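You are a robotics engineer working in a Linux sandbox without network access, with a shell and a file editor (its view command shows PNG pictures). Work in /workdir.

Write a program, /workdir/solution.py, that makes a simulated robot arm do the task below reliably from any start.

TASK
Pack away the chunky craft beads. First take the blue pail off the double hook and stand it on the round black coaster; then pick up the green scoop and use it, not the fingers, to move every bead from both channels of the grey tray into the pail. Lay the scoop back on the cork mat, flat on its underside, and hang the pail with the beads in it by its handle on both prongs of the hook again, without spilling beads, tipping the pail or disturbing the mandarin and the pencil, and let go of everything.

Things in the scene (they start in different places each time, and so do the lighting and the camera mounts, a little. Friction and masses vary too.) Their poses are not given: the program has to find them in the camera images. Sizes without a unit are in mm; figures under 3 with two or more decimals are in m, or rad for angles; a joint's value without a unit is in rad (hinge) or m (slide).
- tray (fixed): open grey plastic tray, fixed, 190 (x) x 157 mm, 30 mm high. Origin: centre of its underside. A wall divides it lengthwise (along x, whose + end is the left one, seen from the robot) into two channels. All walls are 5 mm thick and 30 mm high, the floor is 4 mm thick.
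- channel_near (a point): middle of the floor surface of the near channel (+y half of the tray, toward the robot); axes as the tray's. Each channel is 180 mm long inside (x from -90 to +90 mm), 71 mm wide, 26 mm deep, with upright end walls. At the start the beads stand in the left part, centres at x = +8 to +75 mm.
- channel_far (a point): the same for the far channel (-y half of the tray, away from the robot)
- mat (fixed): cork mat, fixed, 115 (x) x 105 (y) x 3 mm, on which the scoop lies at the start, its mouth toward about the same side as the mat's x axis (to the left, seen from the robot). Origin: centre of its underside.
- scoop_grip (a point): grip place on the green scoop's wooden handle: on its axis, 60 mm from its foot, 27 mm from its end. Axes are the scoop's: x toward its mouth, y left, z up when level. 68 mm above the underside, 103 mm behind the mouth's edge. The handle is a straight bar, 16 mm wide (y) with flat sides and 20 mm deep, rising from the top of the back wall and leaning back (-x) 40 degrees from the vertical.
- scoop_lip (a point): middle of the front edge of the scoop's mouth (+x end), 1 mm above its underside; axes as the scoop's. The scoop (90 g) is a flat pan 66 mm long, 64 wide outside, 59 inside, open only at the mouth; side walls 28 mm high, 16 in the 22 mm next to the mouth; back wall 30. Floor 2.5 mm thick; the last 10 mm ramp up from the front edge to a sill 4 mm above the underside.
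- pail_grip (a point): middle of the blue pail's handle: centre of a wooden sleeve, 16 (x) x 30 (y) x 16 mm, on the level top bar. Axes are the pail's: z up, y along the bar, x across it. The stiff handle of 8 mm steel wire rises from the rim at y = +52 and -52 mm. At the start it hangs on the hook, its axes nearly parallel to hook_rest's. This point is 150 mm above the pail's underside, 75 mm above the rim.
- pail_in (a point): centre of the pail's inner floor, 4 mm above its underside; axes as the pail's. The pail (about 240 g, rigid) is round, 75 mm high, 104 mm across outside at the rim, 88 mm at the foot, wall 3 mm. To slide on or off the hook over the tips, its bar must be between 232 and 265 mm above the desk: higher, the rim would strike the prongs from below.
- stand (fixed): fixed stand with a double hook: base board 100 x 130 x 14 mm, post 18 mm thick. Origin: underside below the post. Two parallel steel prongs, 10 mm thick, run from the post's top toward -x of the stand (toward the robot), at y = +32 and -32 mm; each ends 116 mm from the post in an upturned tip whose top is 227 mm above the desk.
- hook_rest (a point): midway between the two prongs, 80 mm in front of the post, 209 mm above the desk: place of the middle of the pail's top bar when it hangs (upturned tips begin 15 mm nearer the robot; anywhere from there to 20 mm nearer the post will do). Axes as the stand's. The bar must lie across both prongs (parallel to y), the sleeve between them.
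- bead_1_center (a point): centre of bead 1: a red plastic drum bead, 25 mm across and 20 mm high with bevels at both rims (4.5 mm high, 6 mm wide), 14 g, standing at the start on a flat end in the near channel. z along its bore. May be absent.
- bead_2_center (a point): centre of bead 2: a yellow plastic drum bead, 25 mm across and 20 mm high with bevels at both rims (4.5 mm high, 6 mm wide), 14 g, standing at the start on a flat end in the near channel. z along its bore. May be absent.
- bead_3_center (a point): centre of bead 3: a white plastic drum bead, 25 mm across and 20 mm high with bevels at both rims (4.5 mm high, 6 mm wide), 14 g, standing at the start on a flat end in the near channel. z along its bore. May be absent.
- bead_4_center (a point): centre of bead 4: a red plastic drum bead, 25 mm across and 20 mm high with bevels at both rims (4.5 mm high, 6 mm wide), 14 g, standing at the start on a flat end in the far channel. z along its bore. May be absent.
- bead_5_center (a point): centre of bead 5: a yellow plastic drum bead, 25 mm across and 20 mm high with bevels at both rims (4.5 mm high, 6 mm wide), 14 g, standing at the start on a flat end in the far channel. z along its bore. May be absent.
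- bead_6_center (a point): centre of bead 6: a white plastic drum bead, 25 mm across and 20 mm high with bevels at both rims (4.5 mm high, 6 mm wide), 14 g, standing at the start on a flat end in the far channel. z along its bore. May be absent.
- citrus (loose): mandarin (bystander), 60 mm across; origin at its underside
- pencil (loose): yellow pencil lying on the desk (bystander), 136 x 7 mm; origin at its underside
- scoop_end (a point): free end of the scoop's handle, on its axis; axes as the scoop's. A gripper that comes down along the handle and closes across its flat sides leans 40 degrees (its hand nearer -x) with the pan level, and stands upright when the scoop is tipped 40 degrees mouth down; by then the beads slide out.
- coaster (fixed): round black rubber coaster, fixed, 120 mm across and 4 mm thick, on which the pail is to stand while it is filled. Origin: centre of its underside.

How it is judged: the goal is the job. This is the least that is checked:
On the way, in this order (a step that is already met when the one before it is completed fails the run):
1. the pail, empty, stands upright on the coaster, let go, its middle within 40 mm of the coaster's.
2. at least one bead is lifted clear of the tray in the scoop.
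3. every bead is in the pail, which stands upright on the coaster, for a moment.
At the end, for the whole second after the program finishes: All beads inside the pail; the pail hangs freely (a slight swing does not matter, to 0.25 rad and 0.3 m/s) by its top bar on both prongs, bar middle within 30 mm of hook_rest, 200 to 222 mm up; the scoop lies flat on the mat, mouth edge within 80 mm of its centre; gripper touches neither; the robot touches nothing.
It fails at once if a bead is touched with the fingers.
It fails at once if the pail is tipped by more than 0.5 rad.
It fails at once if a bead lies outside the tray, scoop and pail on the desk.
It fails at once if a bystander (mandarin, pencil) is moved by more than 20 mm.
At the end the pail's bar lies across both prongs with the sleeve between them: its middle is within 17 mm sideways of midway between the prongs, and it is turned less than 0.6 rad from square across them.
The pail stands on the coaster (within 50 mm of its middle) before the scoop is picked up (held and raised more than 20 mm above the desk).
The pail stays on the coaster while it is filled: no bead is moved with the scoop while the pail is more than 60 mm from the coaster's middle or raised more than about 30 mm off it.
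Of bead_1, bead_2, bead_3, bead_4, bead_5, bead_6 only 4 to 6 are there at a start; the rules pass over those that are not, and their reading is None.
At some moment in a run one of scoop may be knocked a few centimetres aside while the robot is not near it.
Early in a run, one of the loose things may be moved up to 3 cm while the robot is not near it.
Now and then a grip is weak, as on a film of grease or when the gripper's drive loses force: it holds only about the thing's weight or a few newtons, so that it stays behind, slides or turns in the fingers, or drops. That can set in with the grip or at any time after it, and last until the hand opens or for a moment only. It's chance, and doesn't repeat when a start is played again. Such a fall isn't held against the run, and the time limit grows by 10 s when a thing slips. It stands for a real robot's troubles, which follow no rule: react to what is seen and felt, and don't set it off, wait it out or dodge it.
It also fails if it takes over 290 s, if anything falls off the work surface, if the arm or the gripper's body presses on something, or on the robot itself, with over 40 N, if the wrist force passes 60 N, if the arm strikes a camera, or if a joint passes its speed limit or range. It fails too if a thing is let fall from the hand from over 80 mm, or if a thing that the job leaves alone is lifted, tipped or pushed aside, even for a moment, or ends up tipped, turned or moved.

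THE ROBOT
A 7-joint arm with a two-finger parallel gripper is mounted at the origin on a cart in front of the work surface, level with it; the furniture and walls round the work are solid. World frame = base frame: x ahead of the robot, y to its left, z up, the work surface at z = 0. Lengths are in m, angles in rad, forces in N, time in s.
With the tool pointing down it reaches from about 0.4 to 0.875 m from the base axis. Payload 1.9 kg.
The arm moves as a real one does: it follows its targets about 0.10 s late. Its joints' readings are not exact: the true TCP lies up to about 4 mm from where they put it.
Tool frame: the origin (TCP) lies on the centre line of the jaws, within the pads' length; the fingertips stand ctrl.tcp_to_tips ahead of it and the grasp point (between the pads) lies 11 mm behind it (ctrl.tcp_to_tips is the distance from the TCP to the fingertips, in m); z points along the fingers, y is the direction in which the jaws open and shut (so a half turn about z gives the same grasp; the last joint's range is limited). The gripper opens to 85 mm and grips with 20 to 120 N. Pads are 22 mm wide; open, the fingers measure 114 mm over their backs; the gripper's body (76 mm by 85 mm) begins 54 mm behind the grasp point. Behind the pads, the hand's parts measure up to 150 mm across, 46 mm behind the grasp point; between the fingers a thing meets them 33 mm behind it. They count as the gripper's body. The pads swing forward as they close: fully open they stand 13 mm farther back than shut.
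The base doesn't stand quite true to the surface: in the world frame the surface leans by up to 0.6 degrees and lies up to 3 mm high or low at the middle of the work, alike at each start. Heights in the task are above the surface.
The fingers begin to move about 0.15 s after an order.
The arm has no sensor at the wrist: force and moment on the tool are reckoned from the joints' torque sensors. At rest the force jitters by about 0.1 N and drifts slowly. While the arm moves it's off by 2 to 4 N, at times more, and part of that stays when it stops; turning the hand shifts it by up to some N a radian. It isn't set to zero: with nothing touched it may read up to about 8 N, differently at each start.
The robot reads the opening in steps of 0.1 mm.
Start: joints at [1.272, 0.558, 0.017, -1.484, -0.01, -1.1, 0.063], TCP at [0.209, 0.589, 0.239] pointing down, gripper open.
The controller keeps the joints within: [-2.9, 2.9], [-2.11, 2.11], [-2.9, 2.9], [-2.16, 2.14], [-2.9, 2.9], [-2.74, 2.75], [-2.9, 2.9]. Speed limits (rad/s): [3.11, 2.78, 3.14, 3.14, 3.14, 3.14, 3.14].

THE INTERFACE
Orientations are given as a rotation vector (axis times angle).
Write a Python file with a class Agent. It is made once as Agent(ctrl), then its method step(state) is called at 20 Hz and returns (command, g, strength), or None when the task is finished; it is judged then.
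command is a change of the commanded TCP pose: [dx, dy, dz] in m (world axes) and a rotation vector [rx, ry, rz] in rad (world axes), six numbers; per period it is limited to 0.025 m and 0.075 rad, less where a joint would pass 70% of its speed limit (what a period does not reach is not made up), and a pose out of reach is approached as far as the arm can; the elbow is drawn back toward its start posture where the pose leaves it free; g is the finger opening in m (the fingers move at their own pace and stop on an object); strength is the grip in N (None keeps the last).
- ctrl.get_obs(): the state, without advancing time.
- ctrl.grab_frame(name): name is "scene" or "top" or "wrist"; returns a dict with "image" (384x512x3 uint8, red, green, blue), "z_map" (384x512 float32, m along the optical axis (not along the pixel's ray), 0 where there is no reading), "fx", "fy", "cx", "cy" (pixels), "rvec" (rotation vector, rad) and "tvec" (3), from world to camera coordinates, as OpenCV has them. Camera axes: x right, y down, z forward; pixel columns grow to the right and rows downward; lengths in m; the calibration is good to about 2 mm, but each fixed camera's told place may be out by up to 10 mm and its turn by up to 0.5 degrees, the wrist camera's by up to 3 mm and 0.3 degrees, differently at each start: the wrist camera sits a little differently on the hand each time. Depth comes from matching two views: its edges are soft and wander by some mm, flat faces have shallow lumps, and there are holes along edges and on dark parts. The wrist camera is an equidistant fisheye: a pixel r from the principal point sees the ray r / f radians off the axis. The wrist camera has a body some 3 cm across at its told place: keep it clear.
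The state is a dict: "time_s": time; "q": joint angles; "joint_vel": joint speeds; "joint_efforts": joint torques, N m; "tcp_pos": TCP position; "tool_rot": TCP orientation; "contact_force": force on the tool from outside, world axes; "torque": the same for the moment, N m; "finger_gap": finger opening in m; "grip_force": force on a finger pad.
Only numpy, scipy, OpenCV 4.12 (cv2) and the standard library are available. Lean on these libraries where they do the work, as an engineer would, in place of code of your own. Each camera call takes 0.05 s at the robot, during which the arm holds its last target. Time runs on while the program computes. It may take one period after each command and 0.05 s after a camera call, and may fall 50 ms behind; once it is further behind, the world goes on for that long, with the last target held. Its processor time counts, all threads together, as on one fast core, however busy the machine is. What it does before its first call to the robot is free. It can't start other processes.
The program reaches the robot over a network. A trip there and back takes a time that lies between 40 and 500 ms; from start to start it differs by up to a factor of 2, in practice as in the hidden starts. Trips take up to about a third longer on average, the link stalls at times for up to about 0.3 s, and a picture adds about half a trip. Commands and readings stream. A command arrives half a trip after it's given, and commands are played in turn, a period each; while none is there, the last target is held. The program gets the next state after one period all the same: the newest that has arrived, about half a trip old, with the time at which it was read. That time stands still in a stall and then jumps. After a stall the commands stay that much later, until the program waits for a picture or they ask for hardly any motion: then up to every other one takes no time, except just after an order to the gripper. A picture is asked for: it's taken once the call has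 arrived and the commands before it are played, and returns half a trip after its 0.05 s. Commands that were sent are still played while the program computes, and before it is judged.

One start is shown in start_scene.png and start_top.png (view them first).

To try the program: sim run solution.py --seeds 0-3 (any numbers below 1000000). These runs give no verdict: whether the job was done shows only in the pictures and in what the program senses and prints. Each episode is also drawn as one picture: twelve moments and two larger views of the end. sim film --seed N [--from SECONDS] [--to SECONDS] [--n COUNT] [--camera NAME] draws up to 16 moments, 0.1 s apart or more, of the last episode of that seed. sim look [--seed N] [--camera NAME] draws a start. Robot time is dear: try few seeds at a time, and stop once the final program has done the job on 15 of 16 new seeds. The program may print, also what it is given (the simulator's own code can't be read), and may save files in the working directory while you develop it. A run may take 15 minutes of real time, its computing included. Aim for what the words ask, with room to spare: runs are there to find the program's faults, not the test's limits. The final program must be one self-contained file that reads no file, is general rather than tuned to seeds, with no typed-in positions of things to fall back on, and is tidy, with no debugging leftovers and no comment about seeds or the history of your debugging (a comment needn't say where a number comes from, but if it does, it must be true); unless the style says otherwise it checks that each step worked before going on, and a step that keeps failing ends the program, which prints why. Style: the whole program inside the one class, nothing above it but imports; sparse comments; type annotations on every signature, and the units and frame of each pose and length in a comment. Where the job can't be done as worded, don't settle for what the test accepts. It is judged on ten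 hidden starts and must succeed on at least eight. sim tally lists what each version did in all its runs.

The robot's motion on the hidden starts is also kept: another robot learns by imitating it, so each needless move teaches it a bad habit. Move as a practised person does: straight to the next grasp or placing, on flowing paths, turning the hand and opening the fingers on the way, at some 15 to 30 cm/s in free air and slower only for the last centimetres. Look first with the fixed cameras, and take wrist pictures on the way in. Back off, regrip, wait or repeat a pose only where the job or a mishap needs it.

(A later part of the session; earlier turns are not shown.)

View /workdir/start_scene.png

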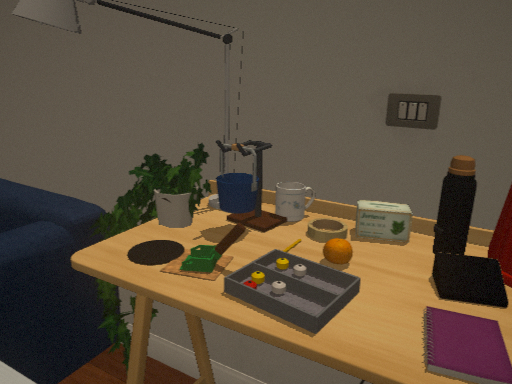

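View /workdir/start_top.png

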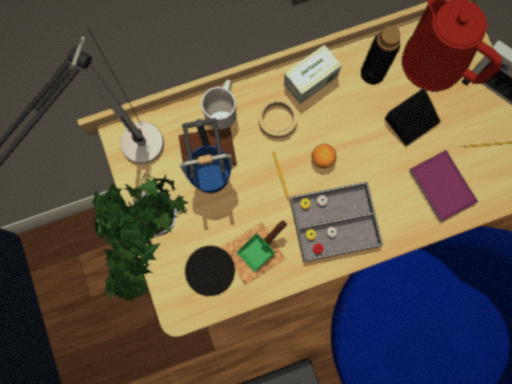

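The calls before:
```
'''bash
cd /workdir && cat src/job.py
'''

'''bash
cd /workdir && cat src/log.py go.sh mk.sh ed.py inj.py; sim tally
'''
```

```text
    # ---------------------------------------------------------------- the job

    def run(self) -> Generator:
        self.survey()
        # The scoop comes from the tray's side, so the pail's bar is to stand across that heading
        self.heading = float(np.arctan2(*(self.coaster - self.tray)[1::-1, 3]))
        for _ in range(self.TRIES):
            yield from self.shift_pail(self.pail_is_on_coaster, self.stand_pail)
            self.follow_pail((yield from self.visit_scoop()))
            if self.pail_is_on_coaster():
                break
        else:
            raise self.Failure("the pail does not stand on the coaster")
        yield from self.fill_pail()
        yield from self.return_scoop()
        view = yield from self.visit_pail()
        if self.spot_scoop(view) and not self.scoop_is_on_mat():
            yield from self.return_scoop()
            yield from self.visit_pail()
        for _ in range(self.TRIES):
            yield from self.shift_pail(self.pail_is_on_hook, self.hook_pail, seen=True)
            view = yield from self.visit_pail()
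            if self.pail_is_on_hook():
                break
        else:
            raise self.Failure("the pail does not hang on both prongs")
        if not (self.spot_scoop(view) and self.scoop_is_on_mat()):
            for _ in range(self.TRIES):
                yield from self.visit_scoop()
                if self.scoop_is_on_mat():
                    break
                yield from self.return_scoop(seen=True)
            else:
                raise self.Failure("the scoop does not stay on the mat")
        print("Done.")

    # ---------------------------------------------------------------- the pail

    def visit_pail(self) -> Generator:
        """Goes above the pail and finds it; returns the picture."""
        for _ in range(self.TRIES):
            hover = self.shifted(self.pose(self.pail[:3, 3], self.yaw_of(self.pail)) @ self.pail_grasp,
                                 (0, 0, 0.092))
            control = None
            if self.hook is None:  # swing in close to the base, clear of what stands on the desk
                control = np.r_[hover[:2, 3] * 0.4 / np.hypot(*hover[:2, 3]), hover[2, 3]]
            yield from self.travel(self.trip(hover, self.FAST, control))
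            view = yield from self.glance()
            found = self.find_pail(view)
            if found.quality < 0.7 or self.tilt_of(found.pose) > 0.3:
                yield from self.wait(0.5)  # it may still be rocking
                continue
            shift, self.pail = (found.pose - self.pail)[:3, 3], found.pose
            if self.hook is None:
                self.align_with_wrist(view, found.gain, shift)
            if np.hypot(*shift[:2]) < 0.05 and np.abs(shift[2]) < 0.03:
                return view
        raise self.Failure("the pail is not to be seen upright")

    def align_with_wrist(self, view: SimpleNamespace, gain: float, shift: np.ndarray) -> None:
        """Finds the hook, and takes the top camera's error out of the survey.

        That error shows at the coaster or, failing that, in the pail's shift (m).
        """
        self.correct_depth(view, gain)
        found = self.find_hook(view)
        if found.quality < 0.6:
            raise self.Failure("the hook is not to be seen")
        self.hook = found.pose
        found = self.find_coaster(view)
        if found.quality > 0.8:
            shift = (found.pose - self.coaster)[:3, 3]
        self.tray, self.mat, self.coaster, self.scoop = (
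            self.shifted(pose, (*shift[:2], 0))
            for pose in (self.tray, self.mat, self.coaster, self.scoop))

    def check_held_pail(self) -> Generator:
        """Measures how the pail sits in the hand; returns the picture."""
        view = yield from self.glance()
        found = self.fit_pail(view, view.tcp @ self.held, (0.005, 0.01, 0.02, 0.1, 0.02, 0.02))
        if not self.holding():
            raise self.Mishap
        if found.quality > 0.6:
            self.held = np.linalg.inv(view.tcp) @ found.pose
        return view

    def pail_is_over_prongs(self) -> bool:
        x, y, z = self.local(self.hook, self.here()[:3, 3])
        return x > self.HOOK_CLEAR + 0.01 and abs(y) < 0.06 and z > -0.04

    def lift_pail(self) -> None:
        """Plans the departure with the pail, off the hook or up from the desk."""
        pail = self.here()
        if self.pail_is_over_prongs():
            rise = self.hook[2, 3] + self.HOOK_LIFT - pail[2, 3]
            self.departure = [(self.shifted(pail, (0, 0, rise)), 0.12),
                              (self.hook @ self.pose((self.HOOK_CLEAR, 0, self.HOOK_LIFT)), self.LIFT)]
        else:
            self.departure = [(self.shifted(pail, (0, 0, max(0.19 - pail[2, 3], 0))), self.LIFT)]

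    def shift_pail(self, arrived: Callable[[], bool], place: Callable[[], Generator],
                   seen: bool = False) -> Generator:
        """Takes the pail from wherever it is and places it. seen: the hand is above it already."""
        for _ in range(self.TRIES + 2):
            try:
                if self.held is None:
                    if not seen:
                        yield from self.visit_pail()
                    seen = False
                    if arrived():
                        return
                    yield from self.take(self.pail, self.pail_grasp, lambda: self.carried() > 0.03)
                else:
                    yield from self.check_held_pail()
                self.lift_pail()
                yield from place()
                return
            except self.Mishap:
                yield from self.recover_pail()
        raise self.Failure("the pail could not be put in its place")

    def recover_pail(self) -> Generator:
        """After a mishap, puts a weakly held pail back; opens the hand if the pail is gone."""
        print("The pail slipped or met something.")
        if self.held is None or self.firm():
            return
        self.carry_on = lambda: True
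        if self.holding() and self.carried() <= 0.03:
            back = self.taken_at
            with suppress(self.Mishap):
                yield from self.move([(self.shifted(back, (0, 0, 0.012)), self.LIFT),
                                      (self.shifted(back, (0, 0, 0.003)), self.NEAR)], 12.0)
        elif self.holding():
            return
        self.pail = self.tcp() @ self.held
        yield from self.let_go()

    def pail_is_on_coaster(self) -> bool:
        x, y, z = self.local(self.coaster, self.pail[:3, 3])
        askew = np.sin(self.yaw_of(self.pail) - self.heading)
        return (np.hypot(x, y) < 0.028 and z < 0.17 and abs(askew) < 0.3
                and self.tilt_of(self.pail) < 0.1)

    def pail_is_on_hook(self) -> bool:
        relative = np.linalg.inv(self.hook) @ self.pail
        return (np.abs(relative[:3, 3]) < (0.02, 0.013, 0.012)).all() and abs(self.yaw_of(relative)) < 0.3

    def stand_pail(self) -> Generator:
        stand = self.pose((*self.coaster[:2, 3], self.COASTER_TOP - self.PAIL_FOOT),
                          self.heading - np.pi)
        control = self.world(self.hook, (-0.135, 0, 0.01)) if self.pail_is_over_prongs() else None
        yield from self.travel(self.trip(self.shifted(stand, (0, 0, 0.04)), self.CARRY, control))
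        view = yield from self.check_held_pail()
        self.spot_scoop(view)
        # Make room if the scoop has been knocked toward the coaster
        gaps = stand[:2, 3] - self.world(self.scoop, self.pan_rim)[:, :2]
        gap = min(gaps, key=np.linalg.norm)
        aside = gap / np.linalg.norm(gap) * np.clip(0.054 - np.linalg.norm(gap), 0, 0.02)
        stand = self.shifted(stand, (*aside, self.desk_level(view, self.coaster)))
        yield from self.put([(self.shifted(stand, (0, 0, 0.009)), self.NEAR),
                             (self.shifted(stand, (0, 0, 0.004)), self.TOUCH)])
        self.pail = stand

    def hook_pail(self) -> Generator:
        def bar_at(x: float, z: float) -> np.ndarray:  # m, hook frame
            return self.hook @ self.pose((x, 0, z))

        control = None if self.pail_is_over_prongs() else self.world(self.hook, (-0.145, 0, 0.02))
        yield from self.travel(self.trip(bar_at(-0.09, self.HOOK_LIFT), self.CARRY, control))
        yield from self.check_held_pail()
        over = self.HOOK_LIFT + (0 if self.firm() else 0.008)  # a weakly held pail sinks
        yield from self.put([(bar_at(-0.05, over), self.LIFT), (bar_at(-0.012, over), self.LIFT),
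                             (bar_at(0.001, 0.03), self.LIFT),
                             (bar_at(0.001, 0.008), self.NEAR), (bar_at(0.001, 0.003), self.TOUCH)])
        self.pail = self.hook

    def follow_pail(self, view: SimpleNamespace) -> None:
        """Notices if the standing pail is not where it was put."""
        found = self.fit_pail(view, self.pail, (0.02, 0.02, 0.005, 0.03, 0.03, 0))
        if found.quality > 0.8 and np.linalg.norm((found.pose - self.pail)[:2, 3]) > 0.008:
            self.pail = found.pose

    # ---------------------------------------------------------------- taking and laying the scoop

    def choose_grasp(self) -> Optional[np.ndarray]:
        """TCP pose in the scoop's frame, as nearly along the handle as the arm can get."""
        def within_reach(tool: np.ndarray, lean: float) -> bool:
            twist = self.yaw_of(tool @ self.pose(roll=np.pi)) - np.arctan2(tool[1, 3], tool[0, 3])
            return tool[2, 2] < -np.cos(lean) and abs(twist) < 2.62

        def fingers_are_clear(tool: np.ndarray) -> bool:
            x, y, z = self.local(tool, self.clutter).T
            return np.sum((np.abs(x) < 0.014) & (np.abs(y) < 0.036) & (z < 0.01) & (z > -0.05)) < 20

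        options = itertools.product((0, np.pi, np.pi / 2, -np.pi / 2), np.arange(-15, 16) * 0.1,
                                    (0, 0.006, 0.012))
        for faces, turn, shy in sorted(options, key=lambda o: abs(o[0]) + abs(o[1]) + 20 * o[2]):
            grasp = self.scoop_grip @ self.pose(yaw=faces, pitch=turn) @ self.pose((0, 0, 0.008 - shy))
            tool = self.scoop @ grasp
            if (within_reach(tool, 0.95) and within_reach(self.mat @ grasp, 1.1)
                    and fingers_are_clear(tool)):
                return grasp
        return None

    def scoop_approach(self) -> np.ndarray:
        """TCP pose for grasping the scoop; failing that, one that points at it."""
        grasp = self.choose_grasp()
        if grasp is not None:
            return self.scoop @ grasp
        middle = self.world(self.scoop, (-0.05, 0, 0.02))
        return self.pose((*middle[:2], 0.09), self.heading, roll=np.pi)

    def spot_scoop(self, view: SimpleNamespace) -> bool:
        """Finds the loose scoop. If it is only glimpsed, notes where to look at it from above."""
        found = self.find_scoop(view)
        if found.quality > 0.8:
            self.scoop = found.pose
            points = view.points[view.solid & ~view.green & ~self.hand_pixels(view)]
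            inner = self.local(self.scoop, points)
            self.clutter = points[np.abs(self.handle_distance(inner) - 0.035) < 0.028]
        elif found.quality > 0.3 and np.linalg.norm((found.pose - self.scoop)[:2, 3]) < 0.12:
            middle = self.world(found.pose, (-0.033, 0, 0.01))
            self.scoop = self.pose(middle, self.heading, 0.5) @ self.pose((0.033, 0, -0.01))
        return found.quality > 0.8

    def scoop_is_on_mat(self) -> bool:
        pan = self.local(self.mat, self.world(self.scoop, self.pan_rim))
        return (np.abs(pan[:, :2]) < (0.0605, 0.0555)).all() and self.tilt_of(self.scoop) < 0.15

    def visit_scoop(self) -> Generator:
        """Goes to a little short of the scoop's handle and finds the scoop; returns the picture."""
        back = 0.085  # m along the fingers
        for _ in range(self.TRIES):
            aim = self.scoop_approach()
            yield from self.travel(self.trip(aim @ self.pose((0, 0, -back)), self.FAST))
            view = yield from self.glance()
            if not self.spot_scoop(view):
                back += 0.02
                continue
            self.load, back = 0 if self.is_in_pail(self.scoop) else self.beads_in_scoop(view), 0.085
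            if np.linalg.norm((self.scoop - self.mat)[:2, 3]) < 0.12:
                self.mat[2, 3] = self.desk_level(view, self.mat)
            goal = self.scoop_approach()
            if np.linalg.norm((goal - aim)[:3, 3]) < 0.05 and self.angle_between(goal, aim) < 0.5:
                return view
        raise self.Failure("the scoop is not to be seen")

    def take_scoop(self) -> Generator:
        def about_to_pour() -> bool:
            return self.load > 0 and np.linalg.norm((self.here() - self.pail)[:2, 3]) < 0.07

        grasp = self.choose_grasp()
        if grasp is None:
            raise self.Failure("the scoop lies so that its handle cannot be gripped")
        yield from self.take(self.scoop, grasp, about_to_pour)
        self.lift_scoop()
        if not self.scoop_sits_well():
            raise self.Mishap

    def is_in_pail(self, scoop: np.ndarray) -> bool:
        x, y, z = self.local(self.pail, scoop[:3, 3])
        return np.hypot(x, y) < 0.052 and z < 0

    def lift_scoop(self) -> None:
        """Plans the departure with the scoop, up from where it is or out of the pail."""
        scoop = self.here()
        if self.is_in_pail(scoop):
            self.departure = [(self.lip_at_pail(-0.025, 0.018, 0.7), self.CARRY),
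                              (self.lip_at_pail(-0.075, 0.02, 0.45), self.FAST)]
            if scoop[2, 3] < self.pail[2, 3] + self.PAIL_RIM - 0.02:  # it has fallen in
                self.departure[:0] = [(self.shifted(scoop, (0, 0, 0.018)), 0.06),
                                      (self.lip_at_pail(-0.01, -0.008, self.POUR), 0.06)]
        else:
            rise = max(0.048 - self.world(scoop, self.scoop_corners)[:, 2].min(), 0)
            self.departure = [(self.shifted(scoop, (0, 0, rise)), self.LIFT)]

    def scoop_sits_well(self) -> bool:
        grasp = np.linalg.inv(self.held)
        return (self.firm() and self.angle_between(grasp, self.scoop_grasp) < 0.15
                and np.linalg.norm((grasp - self.scoop_grasp)[:3, 3]) < 0.012)

    def measure_held_scoop(self, view: SimpleNamespace, slack: float = 0.0) -> bool:
        """Updates the scoop's load and, if it moved more than slack (m), its pose in the hand."""
        self.scoop = view.tcp @ self.held
        found = self.fit_scoop(view, self.scoop, self.HELD_LEEWAY)
        if found.quality < 0.88:
            found = max(found, self.find_scoop(view, in_hand=True), key=lambda fit: fit.quality)
        if found.quality < 0.8:
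            return False
        moved = self.world(found.pose - self.scoop, self.pan_rim)
        if np.linalg.norm(moved, axis=1).max() > slack:
            self.scoop, self.held = found.pose, np.linalg.inv(view.tcp) @ found.pose
        self.load = self.beads_in_scoop(view)
        return True

    def check_held_scoop(self, view: SimpleNamespace, slack: float = 0.0) -> None:
        if not (self.measure_held_scoop(view, slack) and self.scoop_sits_well()):
            raise self.Mishap

    def recover_scoop(self) -> Generator:
        """After a mishap, leaves the scoop sitting well in the hand, or lying to be taken anew."""
        print("The scoop slipped or met something.")
        self.unsure = self.beads is not None
        if self.held is None:
            return
        if self.firm():
            if self.measure_held_scoop((yield from self.glance())) and self.scoop_sits_well():
                self.lift_scoop()
                return
        with suppress(self.Mishap):
            if self.holding():
                yield from self.ground_scoop()
        scoop = self.tcp() @ self.held
        self.scoop = self.pose((*scoop[:2, 3], self.MAT_TOP), self.yaw_of(scoop))
        yield from self.let_go()

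    def ground_scoop(self) -> Generator:
        """Lays a badly held scoop flat at once: where it was taken, in a channel or on the mat."""
        self.carry_on, self.departure = lambda: True, []
        scoop = self.here()
        meant = self.target @ np.linalg.inv(self.scoop_grasp)
        x, y, _ = self.local(self.tray, meant[:3, 3])
        low = self.local(self.tray, scoop[:3, 3])[2] < 0.03
        if (-0.03 < x < 0.1 and abs(abs(y) - self.CHANNEL_Y) < 0.008
                and abs(self.yaw_of(scoop) - self.yaw_of(self.tray)) < 0.06):
            x = np.clip(x, -0.004, 0.082) if low or self.load else -0.004
            rest, direct = self.lip_in_tray(x, np.sign(y), 0.002, 0), low
        elif not self.firm() and self.carried() < 0.03:
            rest, direct = self.shifted(self.taken_at, (0, 0, 0.002)), True
        else:
            rest, direct = self.mat @ self.pose((0.02, 0, self.MAT_TOP + 0.002)), False
            self.lift_scoop()
        # The hand leans only so far; what is left, the loosely held scoop turns as it touches down
        hand = rest @ np.linalg.inv(self.held)
        pinch = self.world(hand, (0, 0, -0.011))
        lean = np.arctan2(hand[:3, 2] @ rest[:3, 0], -hand[2, 2])
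        pivot = self.pose(pinch, self.yaw_of(rest))
        goal = pivot @ self.pose(pitch=lean - np.clip(lean, -0.3, 0.9)) @ np.linalg.inv(pivot) @ rest
        legs = []
        if not direct:
            lowest = self.world(scoop, self.scoop_corners)[:, 2].min()
            droop = max(self.world(self.target, (0, 0, -0.011))[2] - lowest - pinch[2] + rest[2, 3], 0)
            above = self.shifted(goal, 0.5 * droop * rest[:3, 0] + (0, 0, droop + 0.02))
            legs = self.trip(above, self.CARRY)
        if self.angle_between(goal, rest) > 0.1:
            yield from self.move(legs, 20.0)
            legs, self.strength = [], 20.0
        yield from self.move(legs + [(goal, self.NEAR)], 20.0)

    def return_scoop(self, seen: bool = False) -> Generator:
        """Lays the scoop in the middle of the mat. seen: the hand is at its handle already."""
        for _ in range(self.TRIES + 2):
            try:
                lying = self.held is None
                if lying:
                    if not seen:
                        yield from self.visit_scoop()
                    seen = False
                    if self.scoop_is_on_mat():
                        return
                    yield from self.take_scoop()
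                rest = self.mat @ self.pose((0.033, 0, self.MAT_TOP + 0.003))
                above = self.shifted(rest, (0, 0, 0.007))
                if lying and np.linalg.norm((self.scoop - rest)[:3, 3]) < 0.1 and self.scoop[2, 3] < 0.02:
                    level = self.pose((*self.scoop[:2, 3], above[2, 3]), self.yaw_of(self.scoop))
                    self.departure, legs = [], [(level, 0.05), (above, self.NEAR)]
                else:
                    legs = self.trip(self.shifted(rest, (0, 0, 0.02)), self.CARRY) + [(above, self.NEAR)]
                yield from self.put(legs + [(rest, self.TOUCH)])
                self.scoop = rest
                return
            except self.Mishap:
                yield from self.recover_scoop()
        raise self.Failure("the scoop could not be laid on the mat")

    # ---------------------------------------------------------------- the beads

    def lip_in_tray(self, x: float, side: float, z: float, pitch: float) -> np.ndarray:
        """Scoop pose with the lip at x (m, tray frame), z (m) above the floor of one channel."""
        return self.tray @ self.pose((x, side * self.CHANNEL_Y, self.TRAY_FLOOR + z), pitch=pitch)

    def lip_at_pail(self, x: float, z: float, pitch: float) -> np.ndarray:
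        """Scoop pose with the lip x (m) past the pail's axis and z (m) above its rim."""
        across_bar = self.yaw_of(self.pail) + np.pi
        rim = self.pose(self.world(self.pail, (0, 0, self.PAIL_RIM)), across_bar)
        return rim @ self.pose((x, 0, z), pitch=pitch)

    def fill_pail(self) -> Generator:
        """Begins with the hand at the scoop's handle, and ends with the last pour."""
        for attempt in range(3 * self.TRIES):
            try:
                if self.held is None:
                    if attempt:
                        yield from self.visit_scoop()
                    yield from self.take_scoop()
                if self.load and self.is_in_pail(self.here()):
                    yield from self.tip_out([])
                elif self.load:
                    yield from self.cradle(self.here())
                else:
                    yield from self.inspect_tray()
                    if len(self.beads):
                        yield from self.sweep()
                if self.load and not self.is_in_pail(self.here()):
                    yield from self.pour()
                if not (self.load or self.unsure or self.beads is None or len(self.beads)):
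                    return
            except self.Mishap:
                yield from self.recover_scoop()
        raise self.Failure("not all beads could be moved to the pail")

    def next_side(self) -> float:
        return 1.0 if self.beads is None or (self.beads[:, 1] > 0).any() else -1.0

    def inspect_tray(self) -> Generator:
        """Holds the scoop over the channel to be swept, and finds tray, scoop and beads.

        There the scoop hides the back of that channel; for the whole tray it keeps farther back.
        """
        whole = self.unsure or (self.beads is not None and (self.beads[:, 0] < 0).any())
        x, pitch = (-0.095, 0.4) if whole else (self.ENTRY, 0.22)
        yield from self.travel(self.trip(self.lip_in_tray(x, self.next_side(), 0.045, pitch), self.FAST))
        view = yield from self.glance()
        found = self.find_tray(view)
        if found.quality > 0.8:
            self.tray = found.pose
            self.correct_depth(view, found.gain)
        self.check_held_scoop(view)
        if found.quality <= 0.8:
            raise self.Failure("the tray is not to be seen")
        self.beads, self.unsure = self.beads_in_tray(view), False

    def sweep(self) -> Generator:
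        """Dips in behind the beads of one channel and drives the lip under them at the end wall."""
        side = self.next_side()
        in_channel = self.beads[:, 1] * side > 0
        entry = float(np.clip(self.beads[in_channel, 0].min() - 0.02, -0.072, self.ENTRY))

        def lip(x: float, z: float) -> np.ndarray:
            # Steep enough for heel and handle to clear the wall behind
            pitch = np.interp(x, (-0.072, -0.06, -0.045, -0.025, self.ENTRY, 0.02),
                              (1.1, 0.83, 0.62, 0.45, 0.22, 0.04))
            return self.lip_in_tray(x, side, z, pitch)

        legs = [(lip(entry, 0.036), self.CARRY), (lip(entry, 0.008), self.NEAR)]
        legs += [(lip(x, 0.0025), 0.06) for x in np.arange(entry + 0.004, 0.01, 0.015)]
        legs += [(lip(0.02, 0.0015), 0.08), (lip(0.045, 0.0003), 0.07),
                 (lip(0.065, 0.0003), 0.05), (lip(self.CHANNEL_END - 0.0015, 0.0003), self.TOUCH)]
        for nudge in (0.0015, -0.0015, 0):
            if (yield from self.move(legs, 22.0)):
                break
            x = self.local(self.tray, self.here()[:3, 3])[0]
            if x < 0.02:
                raise self.Mishap
            if x > self.CHANNEL_END - 0.005:
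                break
            # Beads wedged across the channel: ease off and push again a little to one side
            aside = self.pose((0, nudge, 0))
            legs = [(lip(x - 0.006, 0.001) @ aside, 0.05), (legs[-1][0] @ aside, self.TOUCH)]
        yield from self.cradle(self.here())
        if self.load >= in_channel.sum():
            self.beads = self.beads[~in_channel]

    def cradle(self, scoop: np.ndarray) -> Generator:
        """Tips the scoop back with its lip still at the wall, lifts it and counts its load."""
        def raised(x: float, z: float, pitch: float) -> np.ndarray:  # m from where the lip is now
            return self.pose(scoop[:3, 3], self.yaw_of(scoop)) @ self.pose((x, 0, z), pitch=pitch)

        self.departure = []
        level = max(0.003, -0.066 * scoop[2, 0])  # the heel must not go down
        yield from self.travel([
            (raised(0, level, 0), 0.04), (raised(-0.002, level + 0.016, self.CRADLE), 0.08),
            (raised(-0.004, max(0.054 - scoop[2, 3], level + 0.02), self.CRADLE), self.LIFT)])
        view = yield from self.glance()
        self.check_held_scoop(view)
        self.follow_pail(view)
        if not self.pail_is_on_coaster():
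            raise self.Failure("the pail no longer stands on the coaster")

    def pour(self) -> Generator:
        """Passes the pan under the bar and tips it out low in the pail."""
        control = self.lip_at_pail(-0.15, 0.028, 0)[:3, 3]
        legs = self.trip(self.lip_at_pail(-0.075, 0.028, self.CRADLE), self.CARRY, control)
        yield from self.tip_out(legs + [(self.lip_at_pail(-0.04, 0.027, -0.18), 0.16),
                                        (self.lip_at_pail(-0.022, 0.018, 0.0), 0.15),
                                        (self.lip_at_pail(-0.018, 0.008, 0.3), 0.15)])

    def tip_out(self, legs: list[tuple[np.ndarray, float]]) -> Generator:
        """Follows the legs on into the pouring pose and sees that the scoop is empty."""
        yield from self.travel(legs + [(self.lip_at_pail(-0.015, -0.008, self.POUR), 0.15)])
        for look in range(3):
            if look == 2:  # a bead is stuck, and not just on its way out
                yield from self.travel([(self.lip_at_pail(-0.021, -0.008, self.POUR + 0.12), 0.15)])
            self.check_held_scoop((yield from self.glance()), slack=0.004)  # the bar hides much
            if not self.load:
                break
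        self.lift_scoop()
```

```text


import os, pickle, time
Base = Agent
class Agent(Base):
    def __init__(s, ctrl):
        s.dir = f"/workdir/runs/{len(os.listdir('/workdir/runs')):03d}"
        while os.path.exists(s.dir): s.dir += 'x'
        os.makedirs(s.dir); s.n = 0; s.f = open(s.dir + '/log.pkl', 'wb'); print(s.dir)
        super().__init__(ctrl)
    def look(s, cam):
        v = super().look(cam)
        keep = {k: x for k, x in s.__dict__.items() if isinstance(x, (np.ndarray, float, int)) or x is None}
        pickle.dump((cam, v.frame, keep, s.state), open(f'{s.dir}/{s.n:02d}.pkl', 'wb')); s.n += 1
        return v
    def step(s, st):
        r = super().step(st)
        w = s.held is not None and not s.firm()
        if w and not getattr(s, 'w', False): print(f"** {st['time_s']:.2f} weak: gap {st['finger_gap']:.4f} force {st['grip_force']:.0f}, {st['time_s']-s.t0:.2f} s after grip")
        if s.held is None: s.t0 = st['time_s']
        s.w = w
        pickle.dump((st, s.target, s.held, s.gap, getattr(s, 'tray', None)), s.f); s.f.flush()
        return r

    def note(self, name, found, ref):
        T = found.pose; D = np.linalg.inv(ref) @ T
        f = lambda T: np.r_[T[:3,3]*1e3,np.degrees(Rotation.from_matrix(T[:3,:3]).as_euler('ZYX'))].round(1).tolist()
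        print(f"{self.state['time_s']:.1f} {name} {f(T)} d={f(D)} q={found.quality:.2f}".replace(", "," "))

for _n, _r in (('find_pail','pail'),('find_hook','pail'),('find_coaster','coaster'),('find_scoop','scoop'),('find_tray','tray')):
    def _w(s, *a, _n=_n, _r=_r, **k):
        f = getattr(Base, _n)(s, *a, **k); s.note(_n, f, getattr(s, _r)); return f
    setattr(Agent, _n, _w)
def _m(s, v, *a, **k):
    T = v.tcp @ s.held; r = Base.measure_held_scoop(s, v, *a, **k); s.note(f'held {r} load {s.load}', SimpleNamespace(pose=s.scoop, quality=1), T); return r
def _b(s, v):
    r = Base.beads_in_tray(s, v); print('beads', len(r), r.round(3).tolist()); return r
def _g(s):
    print('** bump', s.state['time_s'], (s.state['contact_force'] - s.free_force).round(1)); yield from Base.give_way(s)
Agent.measure_held_scoop = _m; Agent.beads_in_tray = _b; Agent.give_way = _g
cd /workdir; sim run ${2:-dev.py} --seeds $1 > out_$1.txt; grep -E "^seed.*(ran|stopped)|peaks|runs/|\*\*|slipped|Stopped|Done|jam|load|rror|q=0\.[0-7]|File" out_$1.txt | sed 's/(forces.*limit)//' | tr '\n' '|' | sed 's/|seed/\nseed/g; s/  */ /g'
cd /workdir; cat src/head.py src/init.py src/vision.py src/find.py src/motion.py src/job.py > solution.py; cat solution.py src/log.py > dev.py
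def sub(f,*pairs):
    s=open(f).read()
    for a,b in pairs:
        assert s.count(a)==1,(f,a,s.count(a))
        s=s.replace(a,b)
    open(f,'w').write(s)
def between(f,a,b,new):
    s=open(f).read();i=s.index(a);j=s.index(b,i);open(f,'w').write(s[:i]+new+s[j:])
import sys
C={'A':"sc and s.beads is None and lx<0.10",
'B':"pl and s.beads is None and s.carried()>0.13",
'C':"sc and s.load==0 and s.beads is not None and s.tilt_of(s.here())>0.85",
'D':"sc and s.beads is None and lx<-0.01",
'E':"pl and s.beads is not None and s.carried()>0.05",
'F':"sc and s.load==0 and s.beads is not None and len(s.beads)==0 and s.here()[2,3]<0.05",
'G':"sc and s.beads is None and lx<0.17"}
for k,c in C.items():
    open(f'inj{k}.py','w').write(open('dev.py').read()+f'''
B2=Agent
class Agent(B2):
    k=None
    def step(s,st):
        r=super().step(st)
        if r is None or s.held is None and s.k is None: return r
        if s.k is None:
            pl=abs(s.held[2,3])<.03;sc=not pl;lx=s.local(s.tray,s.here()[:3,3])[0]
            if {c}: s.k=4;print('** INJECT',st['time_s'])
        if s.k: s.k-=1;return r[0],0.026,r[2]
        return r
''')
versions 1-2: 9 runs
version 3, dev.py: 1 runs, on seeds 0; peak wrist force 62 N, highest fall 0 mm, largest shift of a thing to be left alone 0 mm
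version 4, dev.py: 1 runs, on seeds 0; peak wrist force 16 N, highest fall 57 mm, largest shift of a thing to be left alone 0 mm
version 5, dev.py: 4 runs, on seeds 0-3; peak wrist force 39 N, highest fall 62 mm, largest shift of a thing to be left alone 0 mm
version 6, dev.py: 8 runs, on seeds 4-11; peak wrist force 45 N, highest fall 62 mm, largest shift of a thing to be left alone 0 mm
version 7, injA.py: 1 runs, on seeds 12; peak wrist force 13 N, highest fall 51 mm, largest shift of a thing to be left alone 0 mm
version 8, injB.py: 1 runs, on seeds 13; peak wrist force 29 N, highest fall 38 mm, largest shift of a thing to be left alone 0 mm
version 9, injC.py: 1 runs, on seeds 14; peak wrist force 15 N, highest fall 47 mm, largest shift of a thing to be left alone 0 mm
version 10, injD.py: 1 runs, on seeds 15; peak wrist force 14 N, highest fall 12 mm, largest shift of a thing to be left alone 0 mm
version 11, injE.py: 1 runs, on seeds 16; peak wrist force 18 N, highest fall 46 mm, largest shift of a thing to be left alone 0 mm
version 12, injC.py: 1 runs, on seeds 14; peak wrist force 61 N, highest fall 44 mm, largest shift of a thing to be left alone 0 mm
version 13, injD.py: 1 runs, on seeds 15; peak wrist force 14 N, highest fall 50 mm, largest shift of a thing to be left alone 0 mm
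version 14, sv.py: 24 runs, on seeds 100-123; peak wrist force 0 N, highest fall 0 mm, largest shift of a thing to be left alone 0 mm
The program as it stands hasn't run.
```

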